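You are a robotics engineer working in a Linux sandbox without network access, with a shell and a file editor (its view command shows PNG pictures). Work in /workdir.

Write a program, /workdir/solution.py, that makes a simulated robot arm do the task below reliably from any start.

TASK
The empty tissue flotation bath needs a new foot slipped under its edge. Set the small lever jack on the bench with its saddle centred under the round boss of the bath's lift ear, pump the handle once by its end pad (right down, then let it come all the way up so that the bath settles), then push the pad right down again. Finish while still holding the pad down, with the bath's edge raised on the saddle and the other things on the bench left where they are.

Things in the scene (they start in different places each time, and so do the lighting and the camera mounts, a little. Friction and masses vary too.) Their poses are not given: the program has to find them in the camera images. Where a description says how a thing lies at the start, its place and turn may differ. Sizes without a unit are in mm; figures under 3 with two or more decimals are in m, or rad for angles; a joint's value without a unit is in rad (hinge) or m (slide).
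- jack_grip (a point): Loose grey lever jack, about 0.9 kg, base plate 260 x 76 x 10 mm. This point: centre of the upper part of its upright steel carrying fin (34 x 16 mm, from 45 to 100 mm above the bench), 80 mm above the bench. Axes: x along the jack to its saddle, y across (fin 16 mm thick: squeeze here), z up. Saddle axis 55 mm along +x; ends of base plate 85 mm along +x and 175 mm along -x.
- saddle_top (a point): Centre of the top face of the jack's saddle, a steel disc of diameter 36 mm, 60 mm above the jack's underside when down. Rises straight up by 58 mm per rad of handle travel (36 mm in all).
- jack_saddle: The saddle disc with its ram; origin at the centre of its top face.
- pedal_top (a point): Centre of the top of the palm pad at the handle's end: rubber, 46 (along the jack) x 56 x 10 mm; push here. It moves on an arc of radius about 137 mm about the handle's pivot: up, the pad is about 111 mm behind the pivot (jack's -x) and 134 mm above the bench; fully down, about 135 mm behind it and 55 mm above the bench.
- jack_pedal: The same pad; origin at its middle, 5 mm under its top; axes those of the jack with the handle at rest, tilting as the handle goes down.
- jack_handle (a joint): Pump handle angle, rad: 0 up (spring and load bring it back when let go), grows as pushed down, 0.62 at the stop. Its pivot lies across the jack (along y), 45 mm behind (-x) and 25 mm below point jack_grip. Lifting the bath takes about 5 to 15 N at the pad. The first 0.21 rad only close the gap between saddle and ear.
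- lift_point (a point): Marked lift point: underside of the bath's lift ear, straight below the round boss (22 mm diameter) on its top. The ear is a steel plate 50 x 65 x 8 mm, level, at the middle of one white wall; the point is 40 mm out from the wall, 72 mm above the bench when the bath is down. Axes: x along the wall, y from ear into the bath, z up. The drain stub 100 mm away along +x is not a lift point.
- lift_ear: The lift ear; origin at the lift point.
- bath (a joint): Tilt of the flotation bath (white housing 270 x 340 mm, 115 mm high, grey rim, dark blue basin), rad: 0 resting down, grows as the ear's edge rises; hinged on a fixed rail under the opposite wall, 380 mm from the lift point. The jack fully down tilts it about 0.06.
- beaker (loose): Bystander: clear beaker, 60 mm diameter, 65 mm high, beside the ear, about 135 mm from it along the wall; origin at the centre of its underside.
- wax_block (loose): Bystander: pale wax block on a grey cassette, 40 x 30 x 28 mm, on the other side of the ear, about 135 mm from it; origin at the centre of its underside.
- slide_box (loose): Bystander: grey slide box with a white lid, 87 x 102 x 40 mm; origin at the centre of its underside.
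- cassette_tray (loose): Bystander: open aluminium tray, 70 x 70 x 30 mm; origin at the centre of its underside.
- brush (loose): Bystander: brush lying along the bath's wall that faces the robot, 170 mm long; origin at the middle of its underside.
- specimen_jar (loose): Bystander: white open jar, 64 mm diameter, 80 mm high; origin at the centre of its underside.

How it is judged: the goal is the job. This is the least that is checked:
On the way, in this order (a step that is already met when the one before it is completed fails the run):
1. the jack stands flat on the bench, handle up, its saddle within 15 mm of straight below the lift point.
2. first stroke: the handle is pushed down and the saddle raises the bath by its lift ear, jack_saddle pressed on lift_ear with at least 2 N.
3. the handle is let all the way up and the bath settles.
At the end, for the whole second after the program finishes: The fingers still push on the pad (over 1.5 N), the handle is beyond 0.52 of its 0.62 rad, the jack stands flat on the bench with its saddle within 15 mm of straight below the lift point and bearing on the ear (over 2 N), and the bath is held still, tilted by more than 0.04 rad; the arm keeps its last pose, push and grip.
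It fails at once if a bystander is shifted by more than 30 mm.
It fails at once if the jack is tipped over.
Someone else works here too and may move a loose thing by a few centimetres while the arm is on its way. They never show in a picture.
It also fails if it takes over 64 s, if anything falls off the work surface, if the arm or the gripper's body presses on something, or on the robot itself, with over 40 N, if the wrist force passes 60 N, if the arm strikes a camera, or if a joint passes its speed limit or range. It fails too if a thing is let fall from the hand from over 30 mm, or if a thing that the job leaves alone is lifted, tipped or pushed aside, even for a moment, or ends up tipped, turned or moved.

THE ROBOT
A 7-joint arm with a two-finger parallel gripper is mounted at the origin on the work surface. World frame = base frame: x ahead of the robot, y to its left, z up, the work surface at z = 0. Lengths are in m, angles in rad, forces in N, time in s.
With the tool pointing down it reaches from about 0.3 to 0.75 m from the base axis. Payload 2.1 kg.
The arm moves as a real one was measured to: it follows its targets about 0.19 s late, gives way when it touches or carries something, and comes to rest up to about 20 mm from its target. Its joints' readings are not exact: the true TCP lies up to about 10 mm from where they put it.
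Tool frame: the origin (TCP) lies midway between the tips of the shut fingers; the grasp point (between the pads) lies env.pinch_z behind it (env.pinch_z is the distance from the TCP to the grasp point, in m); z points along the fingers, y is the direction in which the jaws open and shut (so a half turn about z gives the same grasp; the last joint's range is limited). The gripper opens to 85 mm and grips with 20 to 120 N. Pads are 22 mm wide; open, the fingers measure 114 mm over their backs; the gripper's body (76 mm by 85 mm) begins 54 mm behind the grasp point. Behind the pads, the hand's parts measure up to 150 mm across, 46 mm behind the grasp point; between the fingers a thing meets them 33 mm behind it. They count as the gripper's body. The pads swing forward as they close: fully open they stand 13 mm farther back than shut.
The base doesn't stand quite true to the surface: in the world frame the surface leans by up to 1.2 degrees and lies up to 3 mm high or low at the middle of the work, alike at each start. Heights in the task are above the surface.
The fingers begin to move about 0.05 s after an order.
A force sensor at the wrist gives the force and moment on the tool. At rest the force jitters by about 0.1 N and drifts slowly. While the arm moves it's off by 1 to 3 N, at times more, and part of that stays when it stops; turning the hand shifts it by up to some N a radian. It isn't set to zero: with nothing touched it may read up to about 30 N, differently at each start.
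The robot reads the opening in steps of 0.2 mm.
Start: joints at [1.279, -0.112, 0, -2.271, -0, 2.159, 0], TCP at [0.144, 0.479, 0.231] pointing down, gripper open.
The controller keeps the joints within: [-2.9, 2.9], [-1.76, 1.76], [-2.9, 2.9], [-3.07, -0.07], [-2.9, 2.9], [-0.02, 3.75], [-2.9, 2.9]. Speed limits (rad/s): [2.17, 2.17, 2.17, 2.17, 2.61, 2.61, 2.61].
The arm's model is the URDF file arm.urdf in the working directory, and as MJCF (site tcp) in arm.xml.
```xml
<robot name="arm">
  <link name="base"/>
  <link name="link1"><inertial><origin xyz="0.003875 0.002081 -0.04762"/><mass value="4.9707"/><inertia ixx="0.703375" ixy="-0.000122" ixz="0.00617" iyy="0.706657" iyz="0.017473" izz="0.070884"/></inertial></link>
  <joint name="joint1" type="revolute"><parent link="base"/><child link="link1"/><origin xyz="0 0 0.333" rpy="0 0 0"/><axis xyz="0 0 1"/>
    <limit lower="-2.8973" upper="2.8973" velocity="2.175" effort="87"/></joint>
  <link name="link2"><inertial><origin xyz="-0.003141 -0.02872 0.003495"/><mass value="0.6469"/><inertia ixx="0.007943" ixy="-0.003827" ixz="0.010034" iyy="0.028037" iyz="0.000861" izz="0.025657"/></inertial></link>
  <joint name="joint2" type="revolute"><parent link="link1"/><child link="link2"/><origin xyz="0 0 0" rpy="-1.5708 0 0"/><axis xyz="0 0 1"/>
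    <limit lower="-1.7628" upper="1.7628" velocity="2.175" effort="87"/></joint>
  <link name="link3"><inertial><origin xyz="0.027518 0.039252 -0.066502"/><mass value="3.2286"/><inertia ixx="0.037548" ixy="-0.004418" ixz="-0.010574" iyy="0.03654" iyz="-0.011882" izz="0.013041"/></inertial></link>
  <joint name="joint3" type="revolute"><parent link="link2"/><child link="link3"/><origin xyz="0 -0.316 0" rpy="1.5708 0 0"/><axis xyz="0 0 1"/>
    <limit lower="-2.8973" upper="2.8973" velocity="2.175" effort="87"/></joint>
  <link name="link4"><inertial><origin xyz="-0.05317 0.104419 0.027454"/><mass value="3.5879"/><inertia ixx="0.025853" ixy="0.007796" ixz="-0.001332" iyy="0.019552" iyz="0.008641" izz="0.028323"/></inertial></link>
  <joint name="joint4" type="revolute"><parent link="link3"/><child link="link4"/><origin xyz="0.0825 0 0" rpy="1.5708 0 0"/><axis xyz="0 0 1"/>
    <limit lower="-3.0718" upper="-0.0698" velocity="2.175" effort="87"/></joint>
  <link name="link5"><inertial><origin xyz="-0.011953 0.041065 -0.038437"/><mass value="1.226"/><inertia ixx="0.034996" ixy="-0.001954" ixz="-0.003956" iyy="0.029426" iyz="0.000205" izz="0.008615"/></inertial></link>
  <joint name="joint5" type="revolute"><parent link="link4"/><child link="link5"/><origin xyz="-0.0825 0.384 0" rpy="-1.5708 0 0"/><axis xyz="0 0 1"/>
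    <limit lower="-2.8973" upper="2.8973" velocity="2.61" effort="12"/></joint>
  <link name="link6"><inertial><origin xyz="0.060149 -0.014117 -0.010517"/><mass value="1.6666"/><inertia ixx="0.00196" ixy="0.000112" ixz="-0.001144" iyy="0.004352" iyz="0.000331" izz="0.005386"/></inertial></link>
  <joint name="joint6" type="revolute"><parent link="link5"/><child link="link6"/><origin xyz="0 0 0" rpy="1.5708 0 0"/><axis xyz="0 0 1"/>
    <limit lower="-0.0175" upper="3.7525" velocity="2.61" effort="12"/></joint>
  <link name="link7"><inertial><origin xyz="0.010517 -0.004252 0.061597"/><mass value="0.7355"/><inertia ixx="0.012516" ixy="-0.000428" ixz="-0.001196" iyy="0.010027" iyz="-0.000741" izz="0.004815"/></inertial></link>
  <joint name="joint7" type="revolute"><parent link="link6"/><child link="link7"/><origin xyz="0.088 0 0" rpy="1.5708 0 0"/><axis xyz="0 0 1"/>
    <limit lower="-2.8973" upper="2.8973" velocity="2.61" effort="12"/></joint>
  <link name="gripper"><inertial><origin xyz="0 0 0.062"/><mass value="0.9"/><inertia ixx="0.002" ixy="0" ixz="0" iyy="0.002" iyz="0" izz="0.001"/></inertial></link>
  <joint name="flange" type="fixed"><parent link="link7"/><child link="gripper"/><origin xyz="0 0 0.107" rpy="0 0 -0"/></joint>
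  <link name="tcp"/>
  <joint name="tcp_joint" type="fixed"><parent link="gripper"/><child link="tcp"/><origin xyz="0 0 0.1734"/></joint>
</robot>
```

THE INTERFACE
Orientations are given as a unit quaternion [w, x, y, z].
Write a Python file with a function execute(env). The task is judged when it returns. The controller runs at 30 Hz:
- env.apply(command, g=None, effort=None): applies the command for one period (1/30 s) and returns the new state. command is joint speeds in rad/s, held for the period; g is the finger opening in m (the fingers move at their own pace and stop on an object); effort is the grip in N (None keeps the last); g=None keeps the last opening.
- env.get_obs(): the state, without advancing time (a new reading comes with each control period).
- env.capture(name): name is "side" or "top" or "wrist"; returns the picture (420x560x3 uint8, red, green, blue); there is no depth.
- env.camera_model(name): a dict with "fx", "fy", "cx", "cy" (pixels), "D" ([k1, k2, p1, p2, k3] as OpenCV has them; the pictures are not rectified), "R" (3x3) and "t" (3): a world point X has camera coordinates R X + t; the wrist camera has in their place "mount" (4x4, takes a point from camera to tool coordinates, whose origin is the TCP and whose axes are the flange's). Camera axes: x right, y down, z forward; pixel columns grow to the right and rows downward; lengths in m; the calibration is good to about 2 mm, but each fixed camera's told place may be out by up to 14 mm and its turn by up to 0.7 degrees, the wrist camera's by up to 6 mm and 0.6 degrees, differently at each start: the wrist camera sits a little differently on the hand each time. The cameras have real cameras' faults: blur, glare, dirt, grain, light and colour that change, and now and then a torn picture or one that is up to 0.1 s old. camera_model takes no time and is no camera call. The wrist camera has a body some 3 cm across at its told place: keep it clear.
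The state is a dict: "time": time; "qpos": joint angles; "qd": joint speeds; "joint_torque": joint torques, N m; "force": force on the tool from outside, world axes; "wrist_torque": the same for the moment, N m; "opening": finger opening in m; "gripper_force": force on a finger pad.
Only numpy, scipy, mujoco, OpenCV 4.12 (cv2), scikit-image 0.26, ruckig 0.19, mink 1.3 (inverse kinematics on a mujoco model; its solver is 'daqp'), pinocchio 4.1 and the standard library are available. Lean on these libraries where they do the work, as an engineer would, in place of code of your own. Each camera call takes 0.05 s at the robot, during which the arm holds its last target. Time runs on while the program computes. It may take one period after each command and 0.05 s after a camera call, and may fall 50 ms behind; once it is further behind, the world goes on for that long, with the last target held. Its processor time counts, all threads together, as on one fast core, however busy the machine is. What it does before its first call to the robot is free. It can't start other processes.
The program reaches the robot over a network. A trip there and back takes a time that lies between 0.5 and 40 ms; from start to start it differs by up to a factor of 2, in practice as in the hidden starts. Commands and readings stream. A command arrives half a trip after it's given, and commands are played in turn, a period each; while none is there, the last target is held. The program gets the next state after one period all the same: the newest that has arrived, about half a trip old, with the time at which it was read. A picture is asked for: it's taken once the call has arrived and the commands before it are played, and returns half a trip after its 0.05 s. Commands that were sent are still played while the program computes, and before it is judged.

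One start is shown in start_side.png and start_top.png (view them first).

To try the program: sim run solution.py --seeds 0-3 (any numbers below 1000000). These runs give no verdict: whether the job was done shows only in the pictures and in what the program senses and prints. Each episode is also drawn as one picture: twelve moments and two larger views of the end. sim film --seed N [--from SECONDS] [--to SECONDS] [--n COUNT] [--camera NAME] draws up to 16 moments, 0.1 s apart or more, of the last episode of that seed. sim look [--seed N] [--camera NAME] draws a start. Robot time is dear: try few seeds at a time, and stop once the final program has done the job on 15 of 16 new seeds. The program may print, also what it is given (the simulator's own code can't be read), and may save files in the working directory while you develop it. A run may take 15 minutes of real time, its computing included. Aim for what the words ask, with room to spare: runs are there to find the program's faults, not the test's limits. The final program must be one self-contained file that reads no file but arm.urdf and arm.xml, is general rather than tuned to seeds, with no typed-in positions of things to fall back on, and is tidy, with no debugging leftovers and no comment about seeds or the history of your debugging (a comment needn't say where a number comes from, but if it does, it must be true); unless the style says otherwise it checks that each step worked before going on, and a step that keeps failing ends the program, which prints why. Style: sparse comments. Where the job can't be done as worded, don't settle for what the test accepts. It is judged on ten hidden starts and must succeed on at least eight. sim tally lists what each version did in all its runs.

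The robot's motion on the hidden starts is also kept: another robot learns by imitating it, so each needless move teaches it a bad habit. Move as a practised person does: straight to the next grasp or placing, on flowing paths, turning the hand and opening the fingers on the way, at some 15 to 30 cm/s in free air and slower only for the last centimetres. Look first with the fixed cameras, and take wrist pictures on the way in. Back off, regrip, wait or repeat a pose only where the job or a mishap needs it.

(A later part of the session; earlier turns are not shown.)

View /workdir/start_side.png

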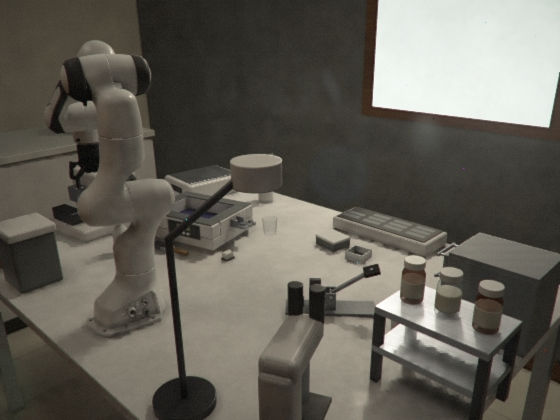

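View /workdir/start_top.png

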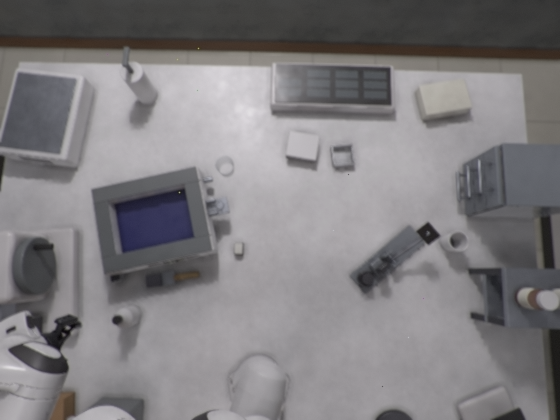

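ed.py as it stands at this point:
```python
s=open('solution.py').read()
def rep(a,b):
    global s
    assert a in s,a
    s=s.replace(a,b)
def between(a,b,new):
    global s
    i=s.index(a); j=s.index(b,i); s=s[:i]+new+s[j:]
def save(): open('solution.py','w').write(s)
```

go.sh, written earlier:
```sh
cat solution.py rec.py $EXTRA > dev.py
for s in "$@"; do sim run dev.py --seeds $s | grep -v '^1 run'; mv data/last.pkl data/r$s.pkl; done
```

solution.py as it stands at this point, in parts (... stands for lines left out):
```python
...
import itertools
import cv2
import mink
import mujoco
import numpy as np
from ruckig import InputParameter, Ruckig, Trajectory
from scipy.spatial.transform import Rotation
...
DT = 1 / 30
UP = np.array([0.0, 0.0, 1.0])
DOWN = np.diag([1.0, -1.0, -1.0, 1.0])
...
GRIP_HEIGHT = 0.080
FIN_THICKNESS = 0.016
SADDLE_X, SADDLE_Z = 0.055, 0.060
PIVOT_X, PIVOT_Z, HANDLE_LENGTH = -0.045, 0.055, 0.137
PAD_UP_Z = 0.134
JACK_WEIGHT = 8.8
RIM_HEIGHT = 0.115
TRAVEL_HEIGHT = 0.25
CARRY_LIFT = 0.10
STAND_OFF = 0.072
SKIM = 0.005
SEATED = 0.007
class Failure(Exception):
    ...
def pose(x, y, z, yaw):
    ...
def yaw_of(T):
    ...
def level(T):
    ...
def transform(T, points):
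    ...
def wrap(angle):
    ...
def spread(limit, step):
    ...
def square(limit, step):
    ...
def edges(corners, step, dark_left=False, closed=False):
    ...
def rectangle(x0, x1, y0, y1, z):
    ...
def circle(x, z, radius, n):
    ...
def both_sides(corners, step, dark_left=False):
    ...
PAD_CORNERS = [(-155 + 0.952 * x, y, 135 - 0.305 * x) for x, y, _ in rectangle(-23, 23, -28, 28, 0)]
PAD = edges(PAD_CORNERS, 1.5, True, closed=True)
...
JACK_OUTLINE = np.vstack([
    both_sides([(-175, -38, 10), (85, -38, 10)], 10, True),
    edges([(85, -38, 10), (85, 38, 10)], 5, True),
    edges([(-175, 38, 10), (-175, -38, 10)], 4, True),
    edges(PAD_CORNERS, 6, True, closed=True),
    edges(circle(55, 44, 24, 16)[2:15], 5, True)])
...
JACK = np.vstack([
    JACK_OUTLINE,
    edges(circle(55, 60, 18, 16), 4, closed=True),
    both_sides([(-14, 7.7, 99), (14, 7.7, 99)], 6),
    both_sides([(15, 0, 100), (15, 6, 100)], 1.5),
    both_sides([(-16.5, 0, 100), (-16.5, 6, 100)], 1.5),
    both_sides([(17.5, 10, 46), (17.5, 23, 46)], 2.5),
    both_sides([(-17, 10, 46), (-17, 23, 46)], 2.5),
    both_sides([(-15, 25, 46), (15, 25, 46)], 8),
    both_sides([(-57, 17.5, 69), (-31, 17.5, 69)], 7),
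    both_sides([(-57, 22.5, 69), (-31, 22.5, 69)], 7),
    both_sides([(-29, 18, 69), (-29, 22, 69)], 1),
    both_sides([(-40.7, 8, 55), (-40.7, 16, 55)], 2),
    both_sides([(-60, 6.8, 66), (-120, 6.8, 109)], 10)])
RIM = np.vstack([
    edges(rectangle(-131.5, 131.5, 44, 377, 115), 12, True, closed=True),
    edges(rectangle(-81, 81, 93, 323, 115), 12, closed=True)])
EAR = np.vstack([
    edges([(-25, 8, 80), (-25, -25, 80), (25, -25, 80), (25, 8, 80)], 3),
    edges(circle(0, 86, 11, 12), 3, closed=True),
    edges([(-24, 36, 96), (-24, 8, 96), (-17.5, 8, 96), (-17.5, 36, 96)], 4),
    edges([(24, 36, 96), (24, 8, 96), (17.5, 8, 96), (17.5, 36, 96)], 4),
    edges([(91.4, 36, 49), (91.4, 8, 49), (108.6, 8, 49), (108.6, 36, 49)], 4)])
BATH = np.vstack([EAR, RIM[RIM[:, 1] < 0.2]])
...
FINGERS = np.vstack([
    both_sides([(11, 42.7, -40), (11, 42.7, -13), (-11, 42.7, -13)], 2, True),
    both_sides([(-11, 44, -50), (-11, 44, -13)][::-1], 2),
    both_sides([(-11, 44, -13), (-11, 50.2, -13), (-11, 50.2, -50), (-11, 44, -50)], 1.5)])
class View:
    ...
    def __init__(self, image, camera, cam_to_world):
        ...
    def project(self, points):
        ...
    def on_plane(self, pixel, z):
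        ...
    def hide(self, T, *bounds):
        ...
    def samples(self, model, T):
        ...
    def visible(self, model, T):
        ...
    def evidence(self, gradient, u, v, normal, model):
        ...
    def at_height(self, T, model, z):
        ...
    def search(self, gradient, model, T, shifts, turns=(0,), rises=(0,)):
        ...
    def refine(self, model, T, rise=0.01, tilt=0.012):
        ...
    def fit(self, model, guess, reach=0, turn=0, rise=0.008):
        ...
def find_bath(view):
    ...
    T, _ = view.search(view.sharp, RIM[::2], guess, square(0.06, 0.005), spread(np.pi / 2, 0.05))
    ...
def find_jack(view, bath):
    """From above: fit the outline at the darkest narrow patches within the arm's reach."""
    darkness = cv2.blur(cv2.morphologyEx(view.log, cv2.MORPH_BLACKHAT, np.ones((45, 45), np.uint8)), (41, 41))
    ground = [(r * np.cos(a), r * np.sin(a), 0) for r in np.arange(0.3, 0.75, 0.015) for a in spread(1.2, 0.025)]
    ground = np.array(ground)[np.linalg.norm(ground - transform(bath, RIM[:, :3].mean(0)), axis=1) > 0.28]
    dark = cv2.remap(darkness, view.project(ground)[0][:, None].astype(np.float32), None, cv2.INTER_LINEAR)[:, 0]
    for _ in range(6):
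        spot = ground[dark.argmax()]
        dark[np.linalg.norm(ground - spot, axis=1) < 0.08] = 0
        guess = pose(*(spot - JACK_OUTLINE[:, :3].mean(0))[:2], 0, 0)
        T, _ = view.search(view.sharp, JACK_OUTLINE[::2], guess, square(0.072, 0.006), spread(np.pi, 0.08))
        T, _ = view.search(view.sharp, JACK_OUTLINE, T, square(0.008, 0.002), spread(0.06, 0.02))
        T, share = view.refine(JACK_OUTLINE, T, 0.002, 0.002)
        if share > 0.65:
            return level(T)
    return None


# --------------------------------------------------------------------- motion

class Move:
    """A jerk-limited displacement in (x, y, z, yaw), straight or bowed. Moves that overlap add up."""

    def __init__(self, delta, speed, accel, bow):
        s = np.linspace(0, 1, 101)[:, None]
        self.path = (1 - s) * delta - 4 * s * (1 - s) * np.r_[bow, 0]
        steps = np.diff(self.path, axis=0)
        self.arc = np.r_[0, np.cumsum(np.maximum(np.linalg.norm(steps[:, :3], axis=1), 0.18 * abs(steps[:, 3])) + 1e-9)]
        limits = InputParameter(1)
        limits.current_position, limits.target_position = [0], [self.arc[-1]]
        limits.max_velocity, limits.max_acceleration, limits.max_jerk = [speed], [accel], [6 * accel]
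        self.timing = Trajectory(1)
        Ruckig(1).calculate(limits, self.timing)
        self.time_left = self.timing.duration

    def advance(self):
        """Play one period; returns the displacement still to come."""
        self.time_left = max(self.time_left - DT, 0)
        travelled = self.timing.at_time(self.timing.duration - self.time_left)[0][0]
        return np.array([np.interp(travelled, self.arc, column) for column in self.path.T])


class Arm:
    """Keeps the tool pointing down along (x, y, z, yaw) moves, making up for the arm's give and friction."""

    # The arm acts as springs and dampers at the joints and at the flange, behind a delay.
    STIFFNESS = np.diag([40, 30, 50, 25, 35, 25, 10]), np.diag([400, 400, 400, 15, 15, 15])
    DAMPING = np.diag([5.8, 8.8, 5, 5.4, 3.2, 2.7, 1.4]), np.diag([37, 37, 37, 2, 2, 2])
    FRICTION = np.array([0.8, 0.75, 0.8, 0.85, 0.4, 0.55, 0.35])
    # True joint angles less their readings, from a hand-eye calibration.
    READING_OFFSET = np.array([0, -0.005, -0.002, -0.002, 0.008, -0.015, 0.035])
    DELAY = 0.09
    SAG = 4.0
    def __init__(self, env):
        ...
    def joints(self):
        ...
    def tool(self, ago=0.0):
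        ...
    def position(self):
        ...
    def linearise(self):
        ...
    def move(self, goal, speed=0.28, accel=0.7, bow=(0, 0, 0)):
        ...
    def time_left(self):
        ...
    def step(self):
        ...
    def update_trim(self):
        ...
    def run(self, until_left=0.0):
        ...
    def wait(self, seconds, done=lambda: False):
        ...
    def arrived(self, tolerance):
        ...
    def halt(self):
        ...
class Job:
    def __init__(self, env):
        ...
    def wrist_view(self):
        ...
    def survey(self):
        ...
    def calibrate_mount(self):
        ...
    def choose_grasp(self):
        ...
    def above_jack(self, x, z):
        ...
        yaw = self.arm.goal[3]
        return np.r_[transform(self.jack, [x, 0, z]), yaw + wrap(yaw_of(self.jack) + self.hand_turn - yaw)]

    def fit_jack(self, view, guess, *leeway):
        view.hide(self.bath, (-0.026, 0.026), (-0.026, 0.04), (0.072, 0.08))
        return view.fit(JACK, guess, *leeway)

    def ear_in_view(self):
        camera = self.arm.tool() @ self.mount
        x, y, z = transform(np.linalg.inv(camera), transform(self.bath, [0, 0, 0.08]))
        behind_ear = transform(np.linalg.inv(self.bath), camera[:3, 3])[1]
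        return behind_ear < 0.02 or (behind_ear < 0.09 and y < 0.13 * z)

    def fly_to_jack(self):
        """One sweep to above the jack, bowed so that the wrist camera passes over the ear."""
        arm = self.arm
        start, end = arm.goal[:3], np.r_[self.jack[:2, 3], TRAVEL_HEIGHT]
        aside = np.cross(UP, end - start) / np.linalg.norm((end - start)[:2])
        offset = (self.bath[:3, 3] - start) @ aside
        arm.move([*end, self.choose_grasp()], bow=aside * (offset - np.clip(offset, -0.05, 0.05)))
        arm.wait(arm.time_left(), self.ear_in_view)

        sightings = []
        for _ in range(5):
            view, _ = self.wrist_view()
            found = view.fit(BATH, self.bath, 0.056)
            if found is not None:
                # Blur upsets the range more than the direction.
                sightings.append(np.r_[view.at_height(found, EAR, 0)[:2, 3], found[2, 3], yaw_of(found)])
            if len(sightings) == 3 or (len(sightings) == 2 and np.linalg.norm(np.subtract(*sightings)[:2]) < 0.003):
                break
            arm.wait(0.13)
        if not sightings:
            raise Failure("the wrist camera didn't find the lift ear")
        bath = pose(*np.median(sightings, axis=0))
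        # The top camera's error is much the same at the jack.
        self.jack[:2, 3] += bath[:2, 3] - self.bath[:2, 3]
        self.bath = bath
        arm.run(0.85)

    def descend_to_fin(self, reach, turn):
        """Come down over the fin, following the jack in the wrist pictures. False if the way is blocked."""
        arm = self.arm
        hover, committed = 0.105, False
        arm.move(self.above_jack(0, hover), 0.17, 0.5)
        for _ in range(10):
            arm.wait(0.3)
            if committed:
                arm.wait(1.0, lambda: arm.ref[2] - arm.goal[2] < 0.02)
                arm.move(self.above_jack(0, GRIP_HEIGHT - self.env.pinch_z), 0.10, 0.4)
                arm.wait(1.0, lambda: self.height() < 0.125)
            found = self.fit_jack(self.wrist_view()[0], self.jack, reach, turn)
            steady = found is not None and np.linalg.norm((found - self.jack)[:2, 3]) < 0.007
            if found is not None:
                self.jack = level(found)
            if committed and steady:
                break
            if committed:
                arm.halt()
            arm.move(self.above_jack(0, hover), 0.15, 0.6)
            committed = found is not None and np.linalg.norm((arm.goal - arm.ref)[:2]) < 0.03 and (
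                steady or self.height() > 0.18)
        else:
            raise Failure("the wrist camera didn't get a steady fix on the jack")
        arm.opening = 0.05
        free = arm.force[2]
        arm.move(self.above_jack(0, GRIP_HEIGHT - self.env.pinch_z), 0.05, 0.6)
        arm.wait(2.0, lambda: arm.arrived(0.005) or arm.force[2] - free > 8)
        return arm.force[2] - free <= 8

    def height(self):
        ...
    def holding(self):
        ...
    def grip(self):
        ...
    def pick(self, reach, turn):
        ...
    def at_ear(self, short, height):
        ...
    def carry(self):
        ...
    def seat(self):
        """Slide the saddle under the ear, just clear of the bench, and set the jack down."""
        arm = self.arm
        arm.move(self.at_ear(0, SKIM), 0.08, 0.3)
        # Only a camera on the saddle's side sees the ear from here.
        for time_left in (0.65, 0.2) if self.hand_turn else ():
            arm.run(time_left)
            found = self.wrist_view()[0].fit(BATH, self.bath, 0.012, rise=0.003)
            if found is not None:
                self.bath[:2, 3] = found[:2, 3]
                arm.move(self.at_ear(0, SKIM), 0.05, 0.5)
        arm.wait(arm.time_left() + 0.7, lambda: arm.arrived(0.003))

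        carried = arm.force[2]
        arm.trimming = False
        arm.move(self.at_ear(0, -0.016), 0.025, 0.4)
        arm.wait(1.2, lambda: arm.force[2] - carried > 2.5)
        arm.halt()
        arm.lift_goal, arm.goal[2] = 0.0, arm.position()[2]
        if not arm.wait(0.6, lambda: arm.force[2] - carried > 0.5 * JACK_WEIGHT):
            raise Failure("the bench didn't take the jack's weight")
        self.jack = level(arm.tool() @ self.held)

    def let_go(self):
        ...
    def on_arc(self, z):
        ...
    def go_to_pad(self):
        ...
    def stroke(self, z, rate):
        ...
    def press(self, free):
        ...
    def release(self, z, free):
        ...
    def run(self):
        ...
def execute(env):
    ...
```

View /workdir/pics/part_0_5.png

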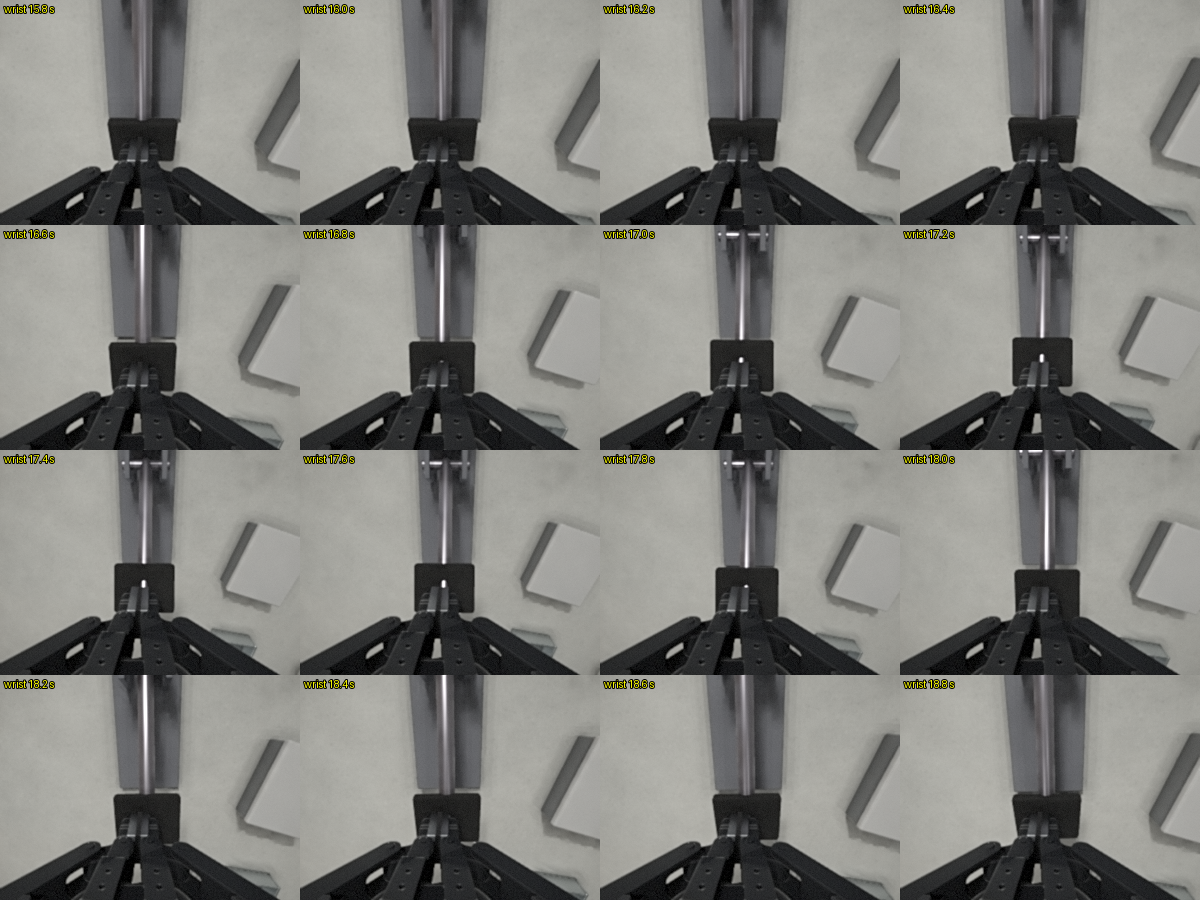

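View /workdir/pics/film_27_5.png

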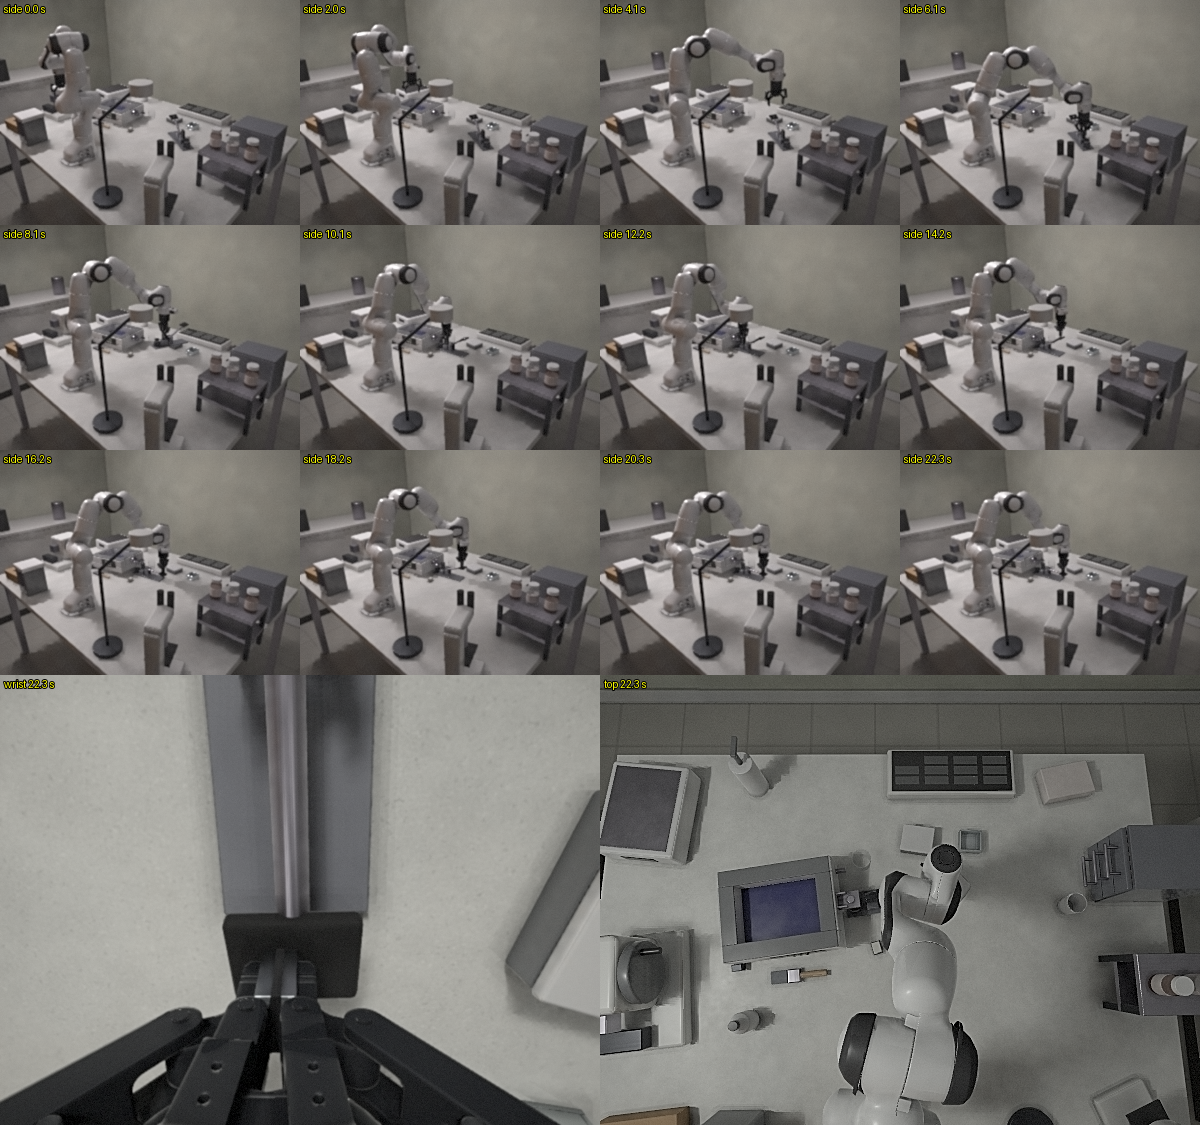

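```bash
cd /workdir; python - <<'E'
from ed import *
rep("[0, -0.005, -0.002, -0.002, 0.008, -0.015, 0.035]","[0.006, -0.002, -0.005, -0.003, 0.012, -0.015, 0.038]")
rep("ago=0.058","ago=0.057")
between("    def ear_in_view","    def fly_to_jack","")
between("        start, end = arm.goal[:3]","        if not sightings","""        start, end, ear = arm.goal[:3], np.r_[self.jack[:2, 3], TRAVEL_HEIGHT], self.bath[:3, 3]
        ahead = np.r_[(end - start)[:2], 0] / np.linalg.norm((end - start)[:2])
        aside = np.cross(UP, ahead)
        offset = (ear - start) @ aside
        arm.move([*end, self.choose_grasp()], bow=aside * (offset - np.clip(offset, -0.05, 0.05)))
        arm.wait(arm.time_left(), lambda: (ear - (arm.tool() @ self.mount)[:3, 3]) @ ahead < 0.10)

        sightings = []
        for _ in range(5):
            found = self.wrist_view()[0].fit(BATH, self.bath, 0.056)
            if found is not None:
                sightings.append(np.r_[found[:3, 3], yaw_of(found)])
            if len(sightings) == 3 or (len(sightings) == 2 and np.linalg.norm(np.subtract(*sightings)[:2]) < 0.003):
                break
            arm.wait(0.13)
""")
rep("""            committed = found is not None and np.linalg.norm((arm.goal - arm.ref)[:2]) < 0.03 and (
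                steady or self.height() > 0.18)
""","""            committed = found is not None and np.linalg.norm((arm.goal - arm.ref)[:2]) < 0.03
""")
rep("        arm.wait(arm.time_left() + 0.7, lambda: arm.arrived(0.003))\n","        arm.run(0.1)\n        arm.wait(0.8, lambda: np.linalg.norm((arm.position() - arm.goal[:3])[:2]) < 0.0035)\n")
rep("self.at_ear(0, -0.016), 0.025","self.at_ear(0, -0.016), 0.03")
save()
E
cat > x_meas.py <<'E'

def _still(j,tag):
    arm=j.arm; arm.trimming=True; arm.opening=.085; arm.move(j.above_jack(-.02 if j.hand_turn else 0,.17)); arm.run(); arm.wait(.7); out=[]
    for _ in range(3):
        v,_=j.wrist_view(); b=v.fit(BATH,j.bath,.016); k=j.fit_jack(v,j.jack,0,0,.006); arm.wait(.1)
        if b is not None and k is not None: out.append(np.r_[transform(np.linalg.inv(b)@k,[SADDLE_X,0,SADDLE_Z])*1e3,k[:3,3]*1e3,np.degrees(yaw_of(k))])
    print(tag,np.median(out,0),len(out))
def _run(j):
    arm=j.arm; j.survey(); j.calibrate_mount(); j.fly_to_jack(); j.pick(.072,.35); j.carry(); j.seat(); j.let_go(); _still(j,'before')
    arm.move(j.above_jack(0,PAD_UP_Z+.026)); arm.run(.1)
    j.go_to_pad(); free=arm.force[2]; j.release(j.press(free),free); j.release(j.press(free),free); arm.move(arm.goal+[0,0,.02,0]); _still(j,'after')
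Job.run=_run
E
EXTRA=x_meas.py bash go.sh 2 7 10; for s in 2 7 10; do python show.py $s; done
```

```text
seed 2: ran (27.5 s, 0.09 s of it while the program computed)
  peaks (forces smoothed over 0.04 s; joint_speed as a share of its limit): {'wrist_N': 15.13, 'joint_speed': 0.36}; upsets: ['jack was moved 19 mm at 4.5 s']
  printed:
    before [  1.    2.7  63.2 596.6  10.6  -2.9  95.6] 3
    after [  0.6   1.2  63.  598.4   9.1  -3.4  97.7] 3
    A survey@0.0 calibr@0.0 fly_to@0.0 descen@3.6 grip@6.3 carry@6.7 seat@9.1 let_go@11.2 go_to_@14.4 press@15.3 releas@17.4 press@19.0 releas@21.1 mis [array([1. , 2.4, 0. ])]
seed 2 drawn, picture: /workdir/pics/film_28_2.png
seed 7: ran (25.74 s, 0.07 s of it while the program computed)
  peaks (forces smoothed over 0.04 s; joint_speed as a share of its limit): {'wrist_N': 13.91, 'joint_speed': 0.68}
  printed:
    before [ -1.4   1.1  58.9 494.1 -14.6  -6.3  68.2] 3
    after [ -0.2  -0.5  64.8 497.7 -17.3  -1.1  71.8] 3
    A survey@0.0 calibr@0.0 fly_to@0.0 descen@3.1 grip@5.2 carry@5.6 seat@7.9 let_go@9.8 go_to_@13.0 press@13.9 releas@16.0 press@17.5 releas@19.4 mis [array([-0.8,  1.9,  0. ])]
seed 7 drawn, picture: /workdir/pics/film_29_7.png
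seed 10: ran (27.92 s, 0.1 s of it while the program computed)
  peaks (forces smoothed over 0.04 s; joint_speed as a share of its limit): {'wrist_N': 14.82, 'joint_speed': 0.65}
  printed:
    before [  1.9  -1.9  56.6 557.4  -7.1  -7.5  83. ] 3
    after [  1.6  -3.8  57.8 559.9  -9.3  -6.9  86. ] 3
    A survey@0.0 calibr@0.0 fly_to@0.0 descen@3.6 grip@5.7 carry@6.1 seat@9.4 let_go@11.9 go_to_@15.0 press@16.0 releas@18.0 press@19.6 releas@21.6 mis [array([1.8, 0.6, 0. ])]
seed 10 drawn, picture: /workdir/pics/film_30_10.png
2.85 fly_to_j bath tcp [538.8  65.5 241.3] v0.28 guess [602.8  72.5   0. ] -> [590.2  63.5  -2.1] [ 0.4 -0.1  5.5] 0.80  36ms
3.07 fly_to_j bath tcp [536.4  20.1 243.7] v0.17 guess [602.8  72.5   0. ] -> [590.8  63.3  -2.3] [ 0.3 -0.5  5.8] 0.76  32ms
3.95 descend_ jack tcp [ 470.3 -189.   246. ] v0.29 guess [ 408.3 -282.7    0.5] -> [ 403.3 -277.5   -1.2] [  0.1  -0.2 123.2] 0.73  58ms
4.33 descend_ jack tcp [ 429.7 -254.7  213.9] v0.26 guess [ 403.3 -277.5   -1.2] -> [ 403.3 -278.6   -5.3] [  0.1   0.  122.6] 0.87  60ms
5.02 descend_ jack tcp [ 406.3 -280.8  107.6] v0.12 guess [ 403.3 -278.6   -5.3] -> [ 420.5 -285.7   -5.6] [ -0.1   0.  122.8] 0.92  58ms
5.40 descend_ jack tcp [ 410.5 -283.5   98.8] v0.06 guess [ 420.5 -285.7   -5.6] -> [ 420.6 -285.7   -5.5] [ -0.1   0.  122.7] 0.91  56ms
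6.68 grip     jack tcp [ 423.7 -288.6   55.3] v0.00 guess [ 420.4 -285.9   -5.5] -> [ 420.8 -286.    -5.2] [  0.3  -0.4 123.2] 0.91  20ms
9.83 seat     bath tcp [605.  -35.4  58.7] v0.10 guess [590.5  63.4  -4.3] -> [589.6  65.2  -4.4] [ 0.  -0.1  5.1] 0.85  16ms
10.38 seat     bath tcp [600.7   5.7  59.2] v0.08 guess [589.6  65.2  -4.3] -> [590.4  64.2  -2.8] [-0.2 -0.5  6.3] 0.79  20ms
12.10 let_go   bath tcp [600.1  11.  107.5] v0.23 guess [590.4  64.2  -4.3] -> [590.2  63.8  -4. ] [ 0.4 -0.4  5.3] 0.88  21ms
12.10 let_go   jack tcp [600.1  11.  107.5] v0.23 guess [597.8  12.3  -4. ] -> [596.5  11.5  -3.4] [-0.3  0.7 95.7] 0.87  23ms
13.45 let_go   bath tcp [603.1 -11.8 170.4] v0.01 guess [590.2  63.8  -2. ] -> [590.6  63.7  -7.2] [ 0.6 -0.5  5. ] 0.86  20ms
13.45 let_go   jack tcp [603.1 -11.8 170.4] v0.01 guess [596.5  11.5  -2. ] -> [596.4  10.1  -4.1] [-0.3  0.6 95.6] 0.92  24ms
13.63 let_go   bath tcp [603.2 -10.5 170.4] v0.01 guess [590.2  63.8  -2. ] -> [590.9  63.9  -6.7] [ 0.7 -0.6  5.1] 0.89  20ms
13.63 let_go   jack tcp [603.2 -10.5 170.4] v0.01 guess [596.5  11.5  -2. ] -> [596.7  10.6  -2.9] [-0.3  0.5 95.6] 0.84  16ms
13.82 let_go   bath tcp [603.2 -10.2 170.4] v0.00 guess [590.2  63.8  -2. ] -> [590.7  63.8  -6.8] [ 0.6 -0.6  5.3] 0.90  22ms
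13.82 let_go   jack tcp [603.2 -10.2 170.4] v0.00 guess [596.5  11.5  -2. ] -> [596.6  10.8  -2.5] [-0.3  0.4 95.6] 0.82  20ms
19.03 release  pad tcp [ 618.2 -149.9  148.2] v0.00 guess [596.5  11.5  -2. ] -> [596.5   7.5  -5.9] [ 0.  -0.  96.6] 0.99  13ms
22.68 release  pad tcp [ 616.5 -147.8  148.8] v0.00 guess [596.5  11.5  -2. ] -> [597.4   8.3  -5.6] [-0.   0.  97.7] 0.99  20ms
24.57 release  bath tcp [604.6 -10.8 169.7] v0.01 guess [590.2  63.8  -2. ] -> [590.9  63.6  -7.1] [ 0.6 -0.6  5.1] 0.86  20ms
24.57 release  jack tcp [604.6 -10.8 169.7] v0.01 guess [596.5  11.5  -2. ] -> [598.6   9.5  -2.6] [-0.3  0.5 97.7] 0.85  24ms
24.75 release  bath tcp [604.5 -11.7 169.1] v0.00 guess [590.2  63.8  -2. ] -> [590.8  63.9  -7.1] [ 0.8 -0.7  5.2] 0.88  23ms
24.75 release  jack tcp [604.5 -11.7 169.1] v0.00 guess [596.5  11.5  -2. ] -> [598.4   9.1  -3.4] [-0.3  0.6 97.7] 0.84  24ms
24.93 release  bath tcp [604.4 -11.7 168.8] v0.00 guess [590.2  63.8  -2. ] -> [590.8  64.   -7.1] [ 0.8 -0.6  5.2] 0.87  17ms
24.93 release  jack tcp [604.4 -11.7 168.8] v0.00 guess [596.5  11.5  -2. ] -> [598.4   8.6  -4.8] [-0.2  0.8 97.8] 0.85  28ms
2.55 fly_to_j bath tcp [445.7  57.3 242.3] v0.29 guess [514.2  38.4   0. ] -> [521.1  37.9  -9.5] [  0.5   0.1 -22.6] 0.77  24ms
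2.77 fly_to_j bath tcp [451.6  10.7 244.8] v0.18 guess [514.2  38.4   0. ] -> [517.3  35.2  -4.2] [ -0.1   0.1 -21.8] 0.89  28ms
2.98 fly_to_j bath tcp [454.2 -23.1 245.8] v0.17 guess [514.2  38.4   0. ] -> [517.   37.1  -4. ] [ -0.    0.2 -21.8] 0.89  28ms
3.49 descend_ jack tcp [ 451.5 -140.1  245.9] v0.30 guess [ 434.8 -236.6    0.4] -> [ 427.4 -236.9   -1.2] [ -0.2   0.1 154.8] 0.78  52ms
3.87 descend_ jack tcp [ 439.3 -214.9  212.5] v0.25 guess [ 427.4 -236.9   -1.2] -> [ 429.  -237.2   -4.3] [  0.3   0.3 154.6] 0.86  56ms
4.54 descend_ jack tcp [ 431.1 -242.5  109.5] v0.12 guess [ 429.  -237.2   -4.3] -> [ 428.8 -236.8   -4.6] [ -0.    0.4 154.5] 0.81  60ms
5.62 grip     jack tcp [ 432.2 -239.4   57. ] v0.00 guess [ 429.  -236.3   -4.6] -> [ 428.8 -236.    -5.1] [  0.1   0.3 154.9] 0.85  20ms
8.70 seat     bath tcp [486.5 -56.9  63.5] v0.10 guess [517.3  37.1  -4.8] -> [515.8  37.   -5.4] [  0.1  -0.2 -22.5] 0.87  16ms
9.24 seat     bath tcp [498.1 -20.7  62.6] v0.07 guess [515.8  37.   -4.8] -> [515.2  36.7  -3. ] [  0.    0.1 -21.8] 0.90  19ms
10.72 let_go   bath tcp [498.7 -13.4 105.7] v0.23 guess [515.2  36.7  -4.8] -> [514.9  36.2  -3.8] [ -0.    0.1 -22.3] 0.94  23ms
10.72 let_go   jack tcp [498.7 -13.4 105.7] v0.23 guess [493.7 -12.6  -3.8] -> [494.4 -12.8  -4.4] [-0.1  0.7 68.1] 0.89  24ms
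12.07 let_go   bath tcp [493.4 -34.9 169.3] v0.01 guess [514.9  36.2  -3.1] -> [515.6  35.6  -5.8] [  0.3  -0.1 -22.7] 0.96  20ms
12.07 let_go   jack tcp [493.4 -34.9 169.3] v0.01 guess [494.4 -12.8  -3.1] -> [493.9 -14.8  -6.4] [-0.1  0.6 68.2] 0.85  30ms
12.24 let_go   bath tcp [493.3 -33.7 169.2] v0.01 guess [514.9  36.2  -3.1] -> [515.6  35.4  -4.9] [ -0.2  -0.1 -22.1] 0.93  21ms
12.24 let_go   jack tcp [493.3 -33.7 169.2] v0.01 guess [494.4 -12.8  -3.1] -> [494.1 -14.6  -6.3] [-0.1  0.6 68.2] 0.86  28ms
12.43 let_go   bath tcp [493.  -33.3 168.9] v0.01 guess [514.9  36.2  -3.1] -> [515.8  35.8  -6.2] [  0.4  -0.2 -22.8] 0.96  24ms
12.43 let_go   jack tcp [493.  -33.3 168.9] v0.01 guess [494.4 -12.8  -3.1] -> [495.3 -12.6  -1. ] [-0.   0.  67.9] 0.84  24ms
17.50 release  pad tcp [ 439.3 -162.7  147.5] v0.00 guess [494.4 -12.8  -3.1] -> [495.9 -16.   -8. ] [-0.  -0.  70.4] 0.89  16ms
20.95 release  pad tcp [ 440.  -161.2  147.2] v0.00 guess [494.4 -12.8  -3.1] -> [497.6 -18.5  -6.7] [ 0.  -0.3 72. ] 0.78  12ms
22.82 release  bath tcp [491.4 -33.8 169.2] v0.01 guess [514.9  36.2  -3.1] -> [515.2  35.6  -5.2] [ -0.   -0.  -22.4] 0.96  19ms
22.82 release  jack tcp [491.4 -33.8 169.2] v0.01 guess [494.4 -12.8  -3.1] -> [497.2 -18.5  -3.8] [-0.1  0.4 72.1] 0.79  25ms
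23.00 release  bath tcp [491.3 -34.8 169.2] v0.00 guess [514.9  36.2  -3.1] -> [515.8  35.7  -6.2] [  0.4  -0.3 -22.5] 0.95  16ms
23.00 release  jack tcp [491.3 -34.8 169.2] v0.00 guess [494.4 -12.8  -3.1] -> [497.8 -17.3  -1. ] [-0.1  0.1 71.7] 0.75  18ms
23.18 release  bath tcp [491.3 -34.8 169.2] v0.00 guess [514.9  36.2  -3.1] -> [515.4  35.4  -6. ] [  0.   -0.2 -22.7] 0.97  15ms
23.18 release  jack tcp [491.3 -34.8 169.2] v0.00 guess [494.4 -12.8  -3.1] -> [497.7 -17.3  -1.1] [-0.   0.1 71.8] 0.76  17ms
2.35 fly_to_j bath tcp [478.5 165.5 238.2] v0.29 guess [565.3  57.1   0. ] -> [565.5  45.4  -0.7] [-0.2 -0.7 -6.8] 0.88  20ms
2.56 fly_to_j bath tcp [492.5 123.9 239.8] v0.17 guess [565.3  57.1   0. ] -> [563.5  47.8   0.2] [-0.1  0.3 -6.6] 0.77  28ms
2.77 fly_to_j bath tcp [499.9  90.9 241.3] v0.18 guess [565.3  57.1   0. ] -> [563.7  48.8  -0.8] [ 0.2  0.1 -6.6] 0.85  25ms
3.94 descend_ jack tcp [ 475.  -211.7  245.5] v0.29 guess [ 432.1 -313.8   -0.2] -> [ 456.4 -254.8   13.4] [   0.5   -0.1 -112.1] 0.34 REJ 50ms
4.32 descend_ jack tcp [ 448.3 -285.8  213.9] v0.26 guess [ 432.1 -313.8   -0.2] -> [ 431.7 -313.4   -3.7] [   0.5   -0.2 -111.3] 0.86  60ms
5.00 descend_ jack tcp [ 434.8 -316.8  109.6] v0.11 guess [ 431.7 -313.4   -3.7] -> [ 431.3 -312.6   -6.4] [   0.2    0.1 -111.3] 0.87  54ms
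6.11 grip     jack tcp [ 434.1 -316.4   54.8] v0.00 guess [ 430.2 -312.2   -6.4] -> [ 430.6 -311.7   -5.2] [  -0.     0.3 -111.2] 0.89  20ms
10.16 seat     bath tcp [556.9 -52.4  58.3] v0.10 guess [563.7  47.8  -3.9] -> [564.1  58.9  -5.8] [-0.   0.1 -7.2] 0.88  15ms
10.70 seat     bath tcp [562.8  -6.1  60.7] v0.11 guess [564.1  58.9  -3.9] -> [563.3  50.3  -3.1] [ 0.1 -0.  -6.6] 0.82  20ms
12.78 let_go   bath tcp [562.   -5.7 104.1] v0.23 guess [563.3  50.3  -3.9] -> [562.5  50.3  -5.2] [-0.4  0.1 -6.6] 0.94  15ms
12.78 let_go   jack tcp [562.   -5.7 104.1] v0.23 guess [559.9  -4.3  -5.2] -> [557.9  -3.9  -5. ] [ 0.1  0.2 83.3] 0.82  13ms
14.12 let_go   bath tcp [559.9 -26.5 169.9] v0.00 guess [562.5  50.3  -2.6] -> [562.5  50.1  -4.9] [-0.1  0.  -7. ] 0.93  15ms
14.12 let_go   jack tcp [559.9 -26.5 169.9] v0.00 guess [557.9  -3.9  -2.6] -> [557.3  -7.2  -7.5] [ 0.1  0.7 83. ] 0.84  27ms
14.29 let_go   bath tcp [559.9 -26.5 169.9] v0.00 guess [562.5  50.3  -2.6] -> [562.6  50.2  -4.9] [-0.1  0.  -7. ] 0.91  16ms
14.29 let_go   jack tcp [559.9 -26.5 169.9] v0.00 guess [557.9  -3.9  -2.6] -> [557.4  -7.1  -7.6] [ 0.1  0.7 83. ] 0.84  17ms
14.47 let_go   bath tcp [559.9 -26.5 169.9] v0.00 guess [562.5  50.3  -2.6] -> [562.7  50.4  -4.7] [-0.1 -0.  -7. ] 0.93  17ms
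14.47 let_go   jack tcp [559.9 -26.5 169.9] v0.00 guess [557.9  -3.9  -2.6] -> [557.5  -7.   -7.4] [ 0.1  0.7 83. ] 0.84  14ms
19.58 release  pad tcp [ 546.3 -163.9  149.2] v0.00 guess [557.9  -3.9  -2.6] -> [559.4  -8.3  -8. ] [ 0.   0.  84.7] 0.99  15ms
23.13 release  pad tcp [ 544.5 -161.8  148.2] v0.00 guess [557.9  -3.9  -2.6] -> [559.2  -4.9   3.2] [ 0.  -0.  86.1] 0.66  24ms
25.01 release  bath tcp [560.7 -25.5 168.7] v0.01 guess [562.5  50.3  -2.6] -> [562.5  50.1  -4.3] [-0.3  0.  -6.6] 0.96  28ms
25.01 release  jack tcp [560.7 -25.5 168.7] v0.01 guess [557.9  -3.9  -2.6] -> [559.6  -9.5  -7.4] [ 0.1  0.7 86. ] 0.90  28ms
25.18 release  bath tcp [560.5 -26.5 168.5] v0.00 guess [562.5  50.3  -2.6] -> [563.   50.2  -5.3] [ 0.  -0.2 -6.8] 0.96  22ms
25.18 release  jack tcp [560.5 -26.5 168.5] v0.00 guess [557.9  -3.9  -2.6] -> [560.   -9.3  -6.9] [ 0.   0.6 86. ] 0.90  28ms
25.36 release  bath tcp [560.5 -26.5 168.5] v0.00 guess [562.5  50.3  -2.6] -> [562.9  50.4  -5.5] [ 0.1 -0.2 -6.9] 0.96  22ms
25.36 release  jack tcp [560.5 -26.5 168.5] v0.00 guess [557.9  -3.9  -2.6] -> [559.9  -9.2  -6.8] [-0.   0.6 86. ] 0.90  24ms
```

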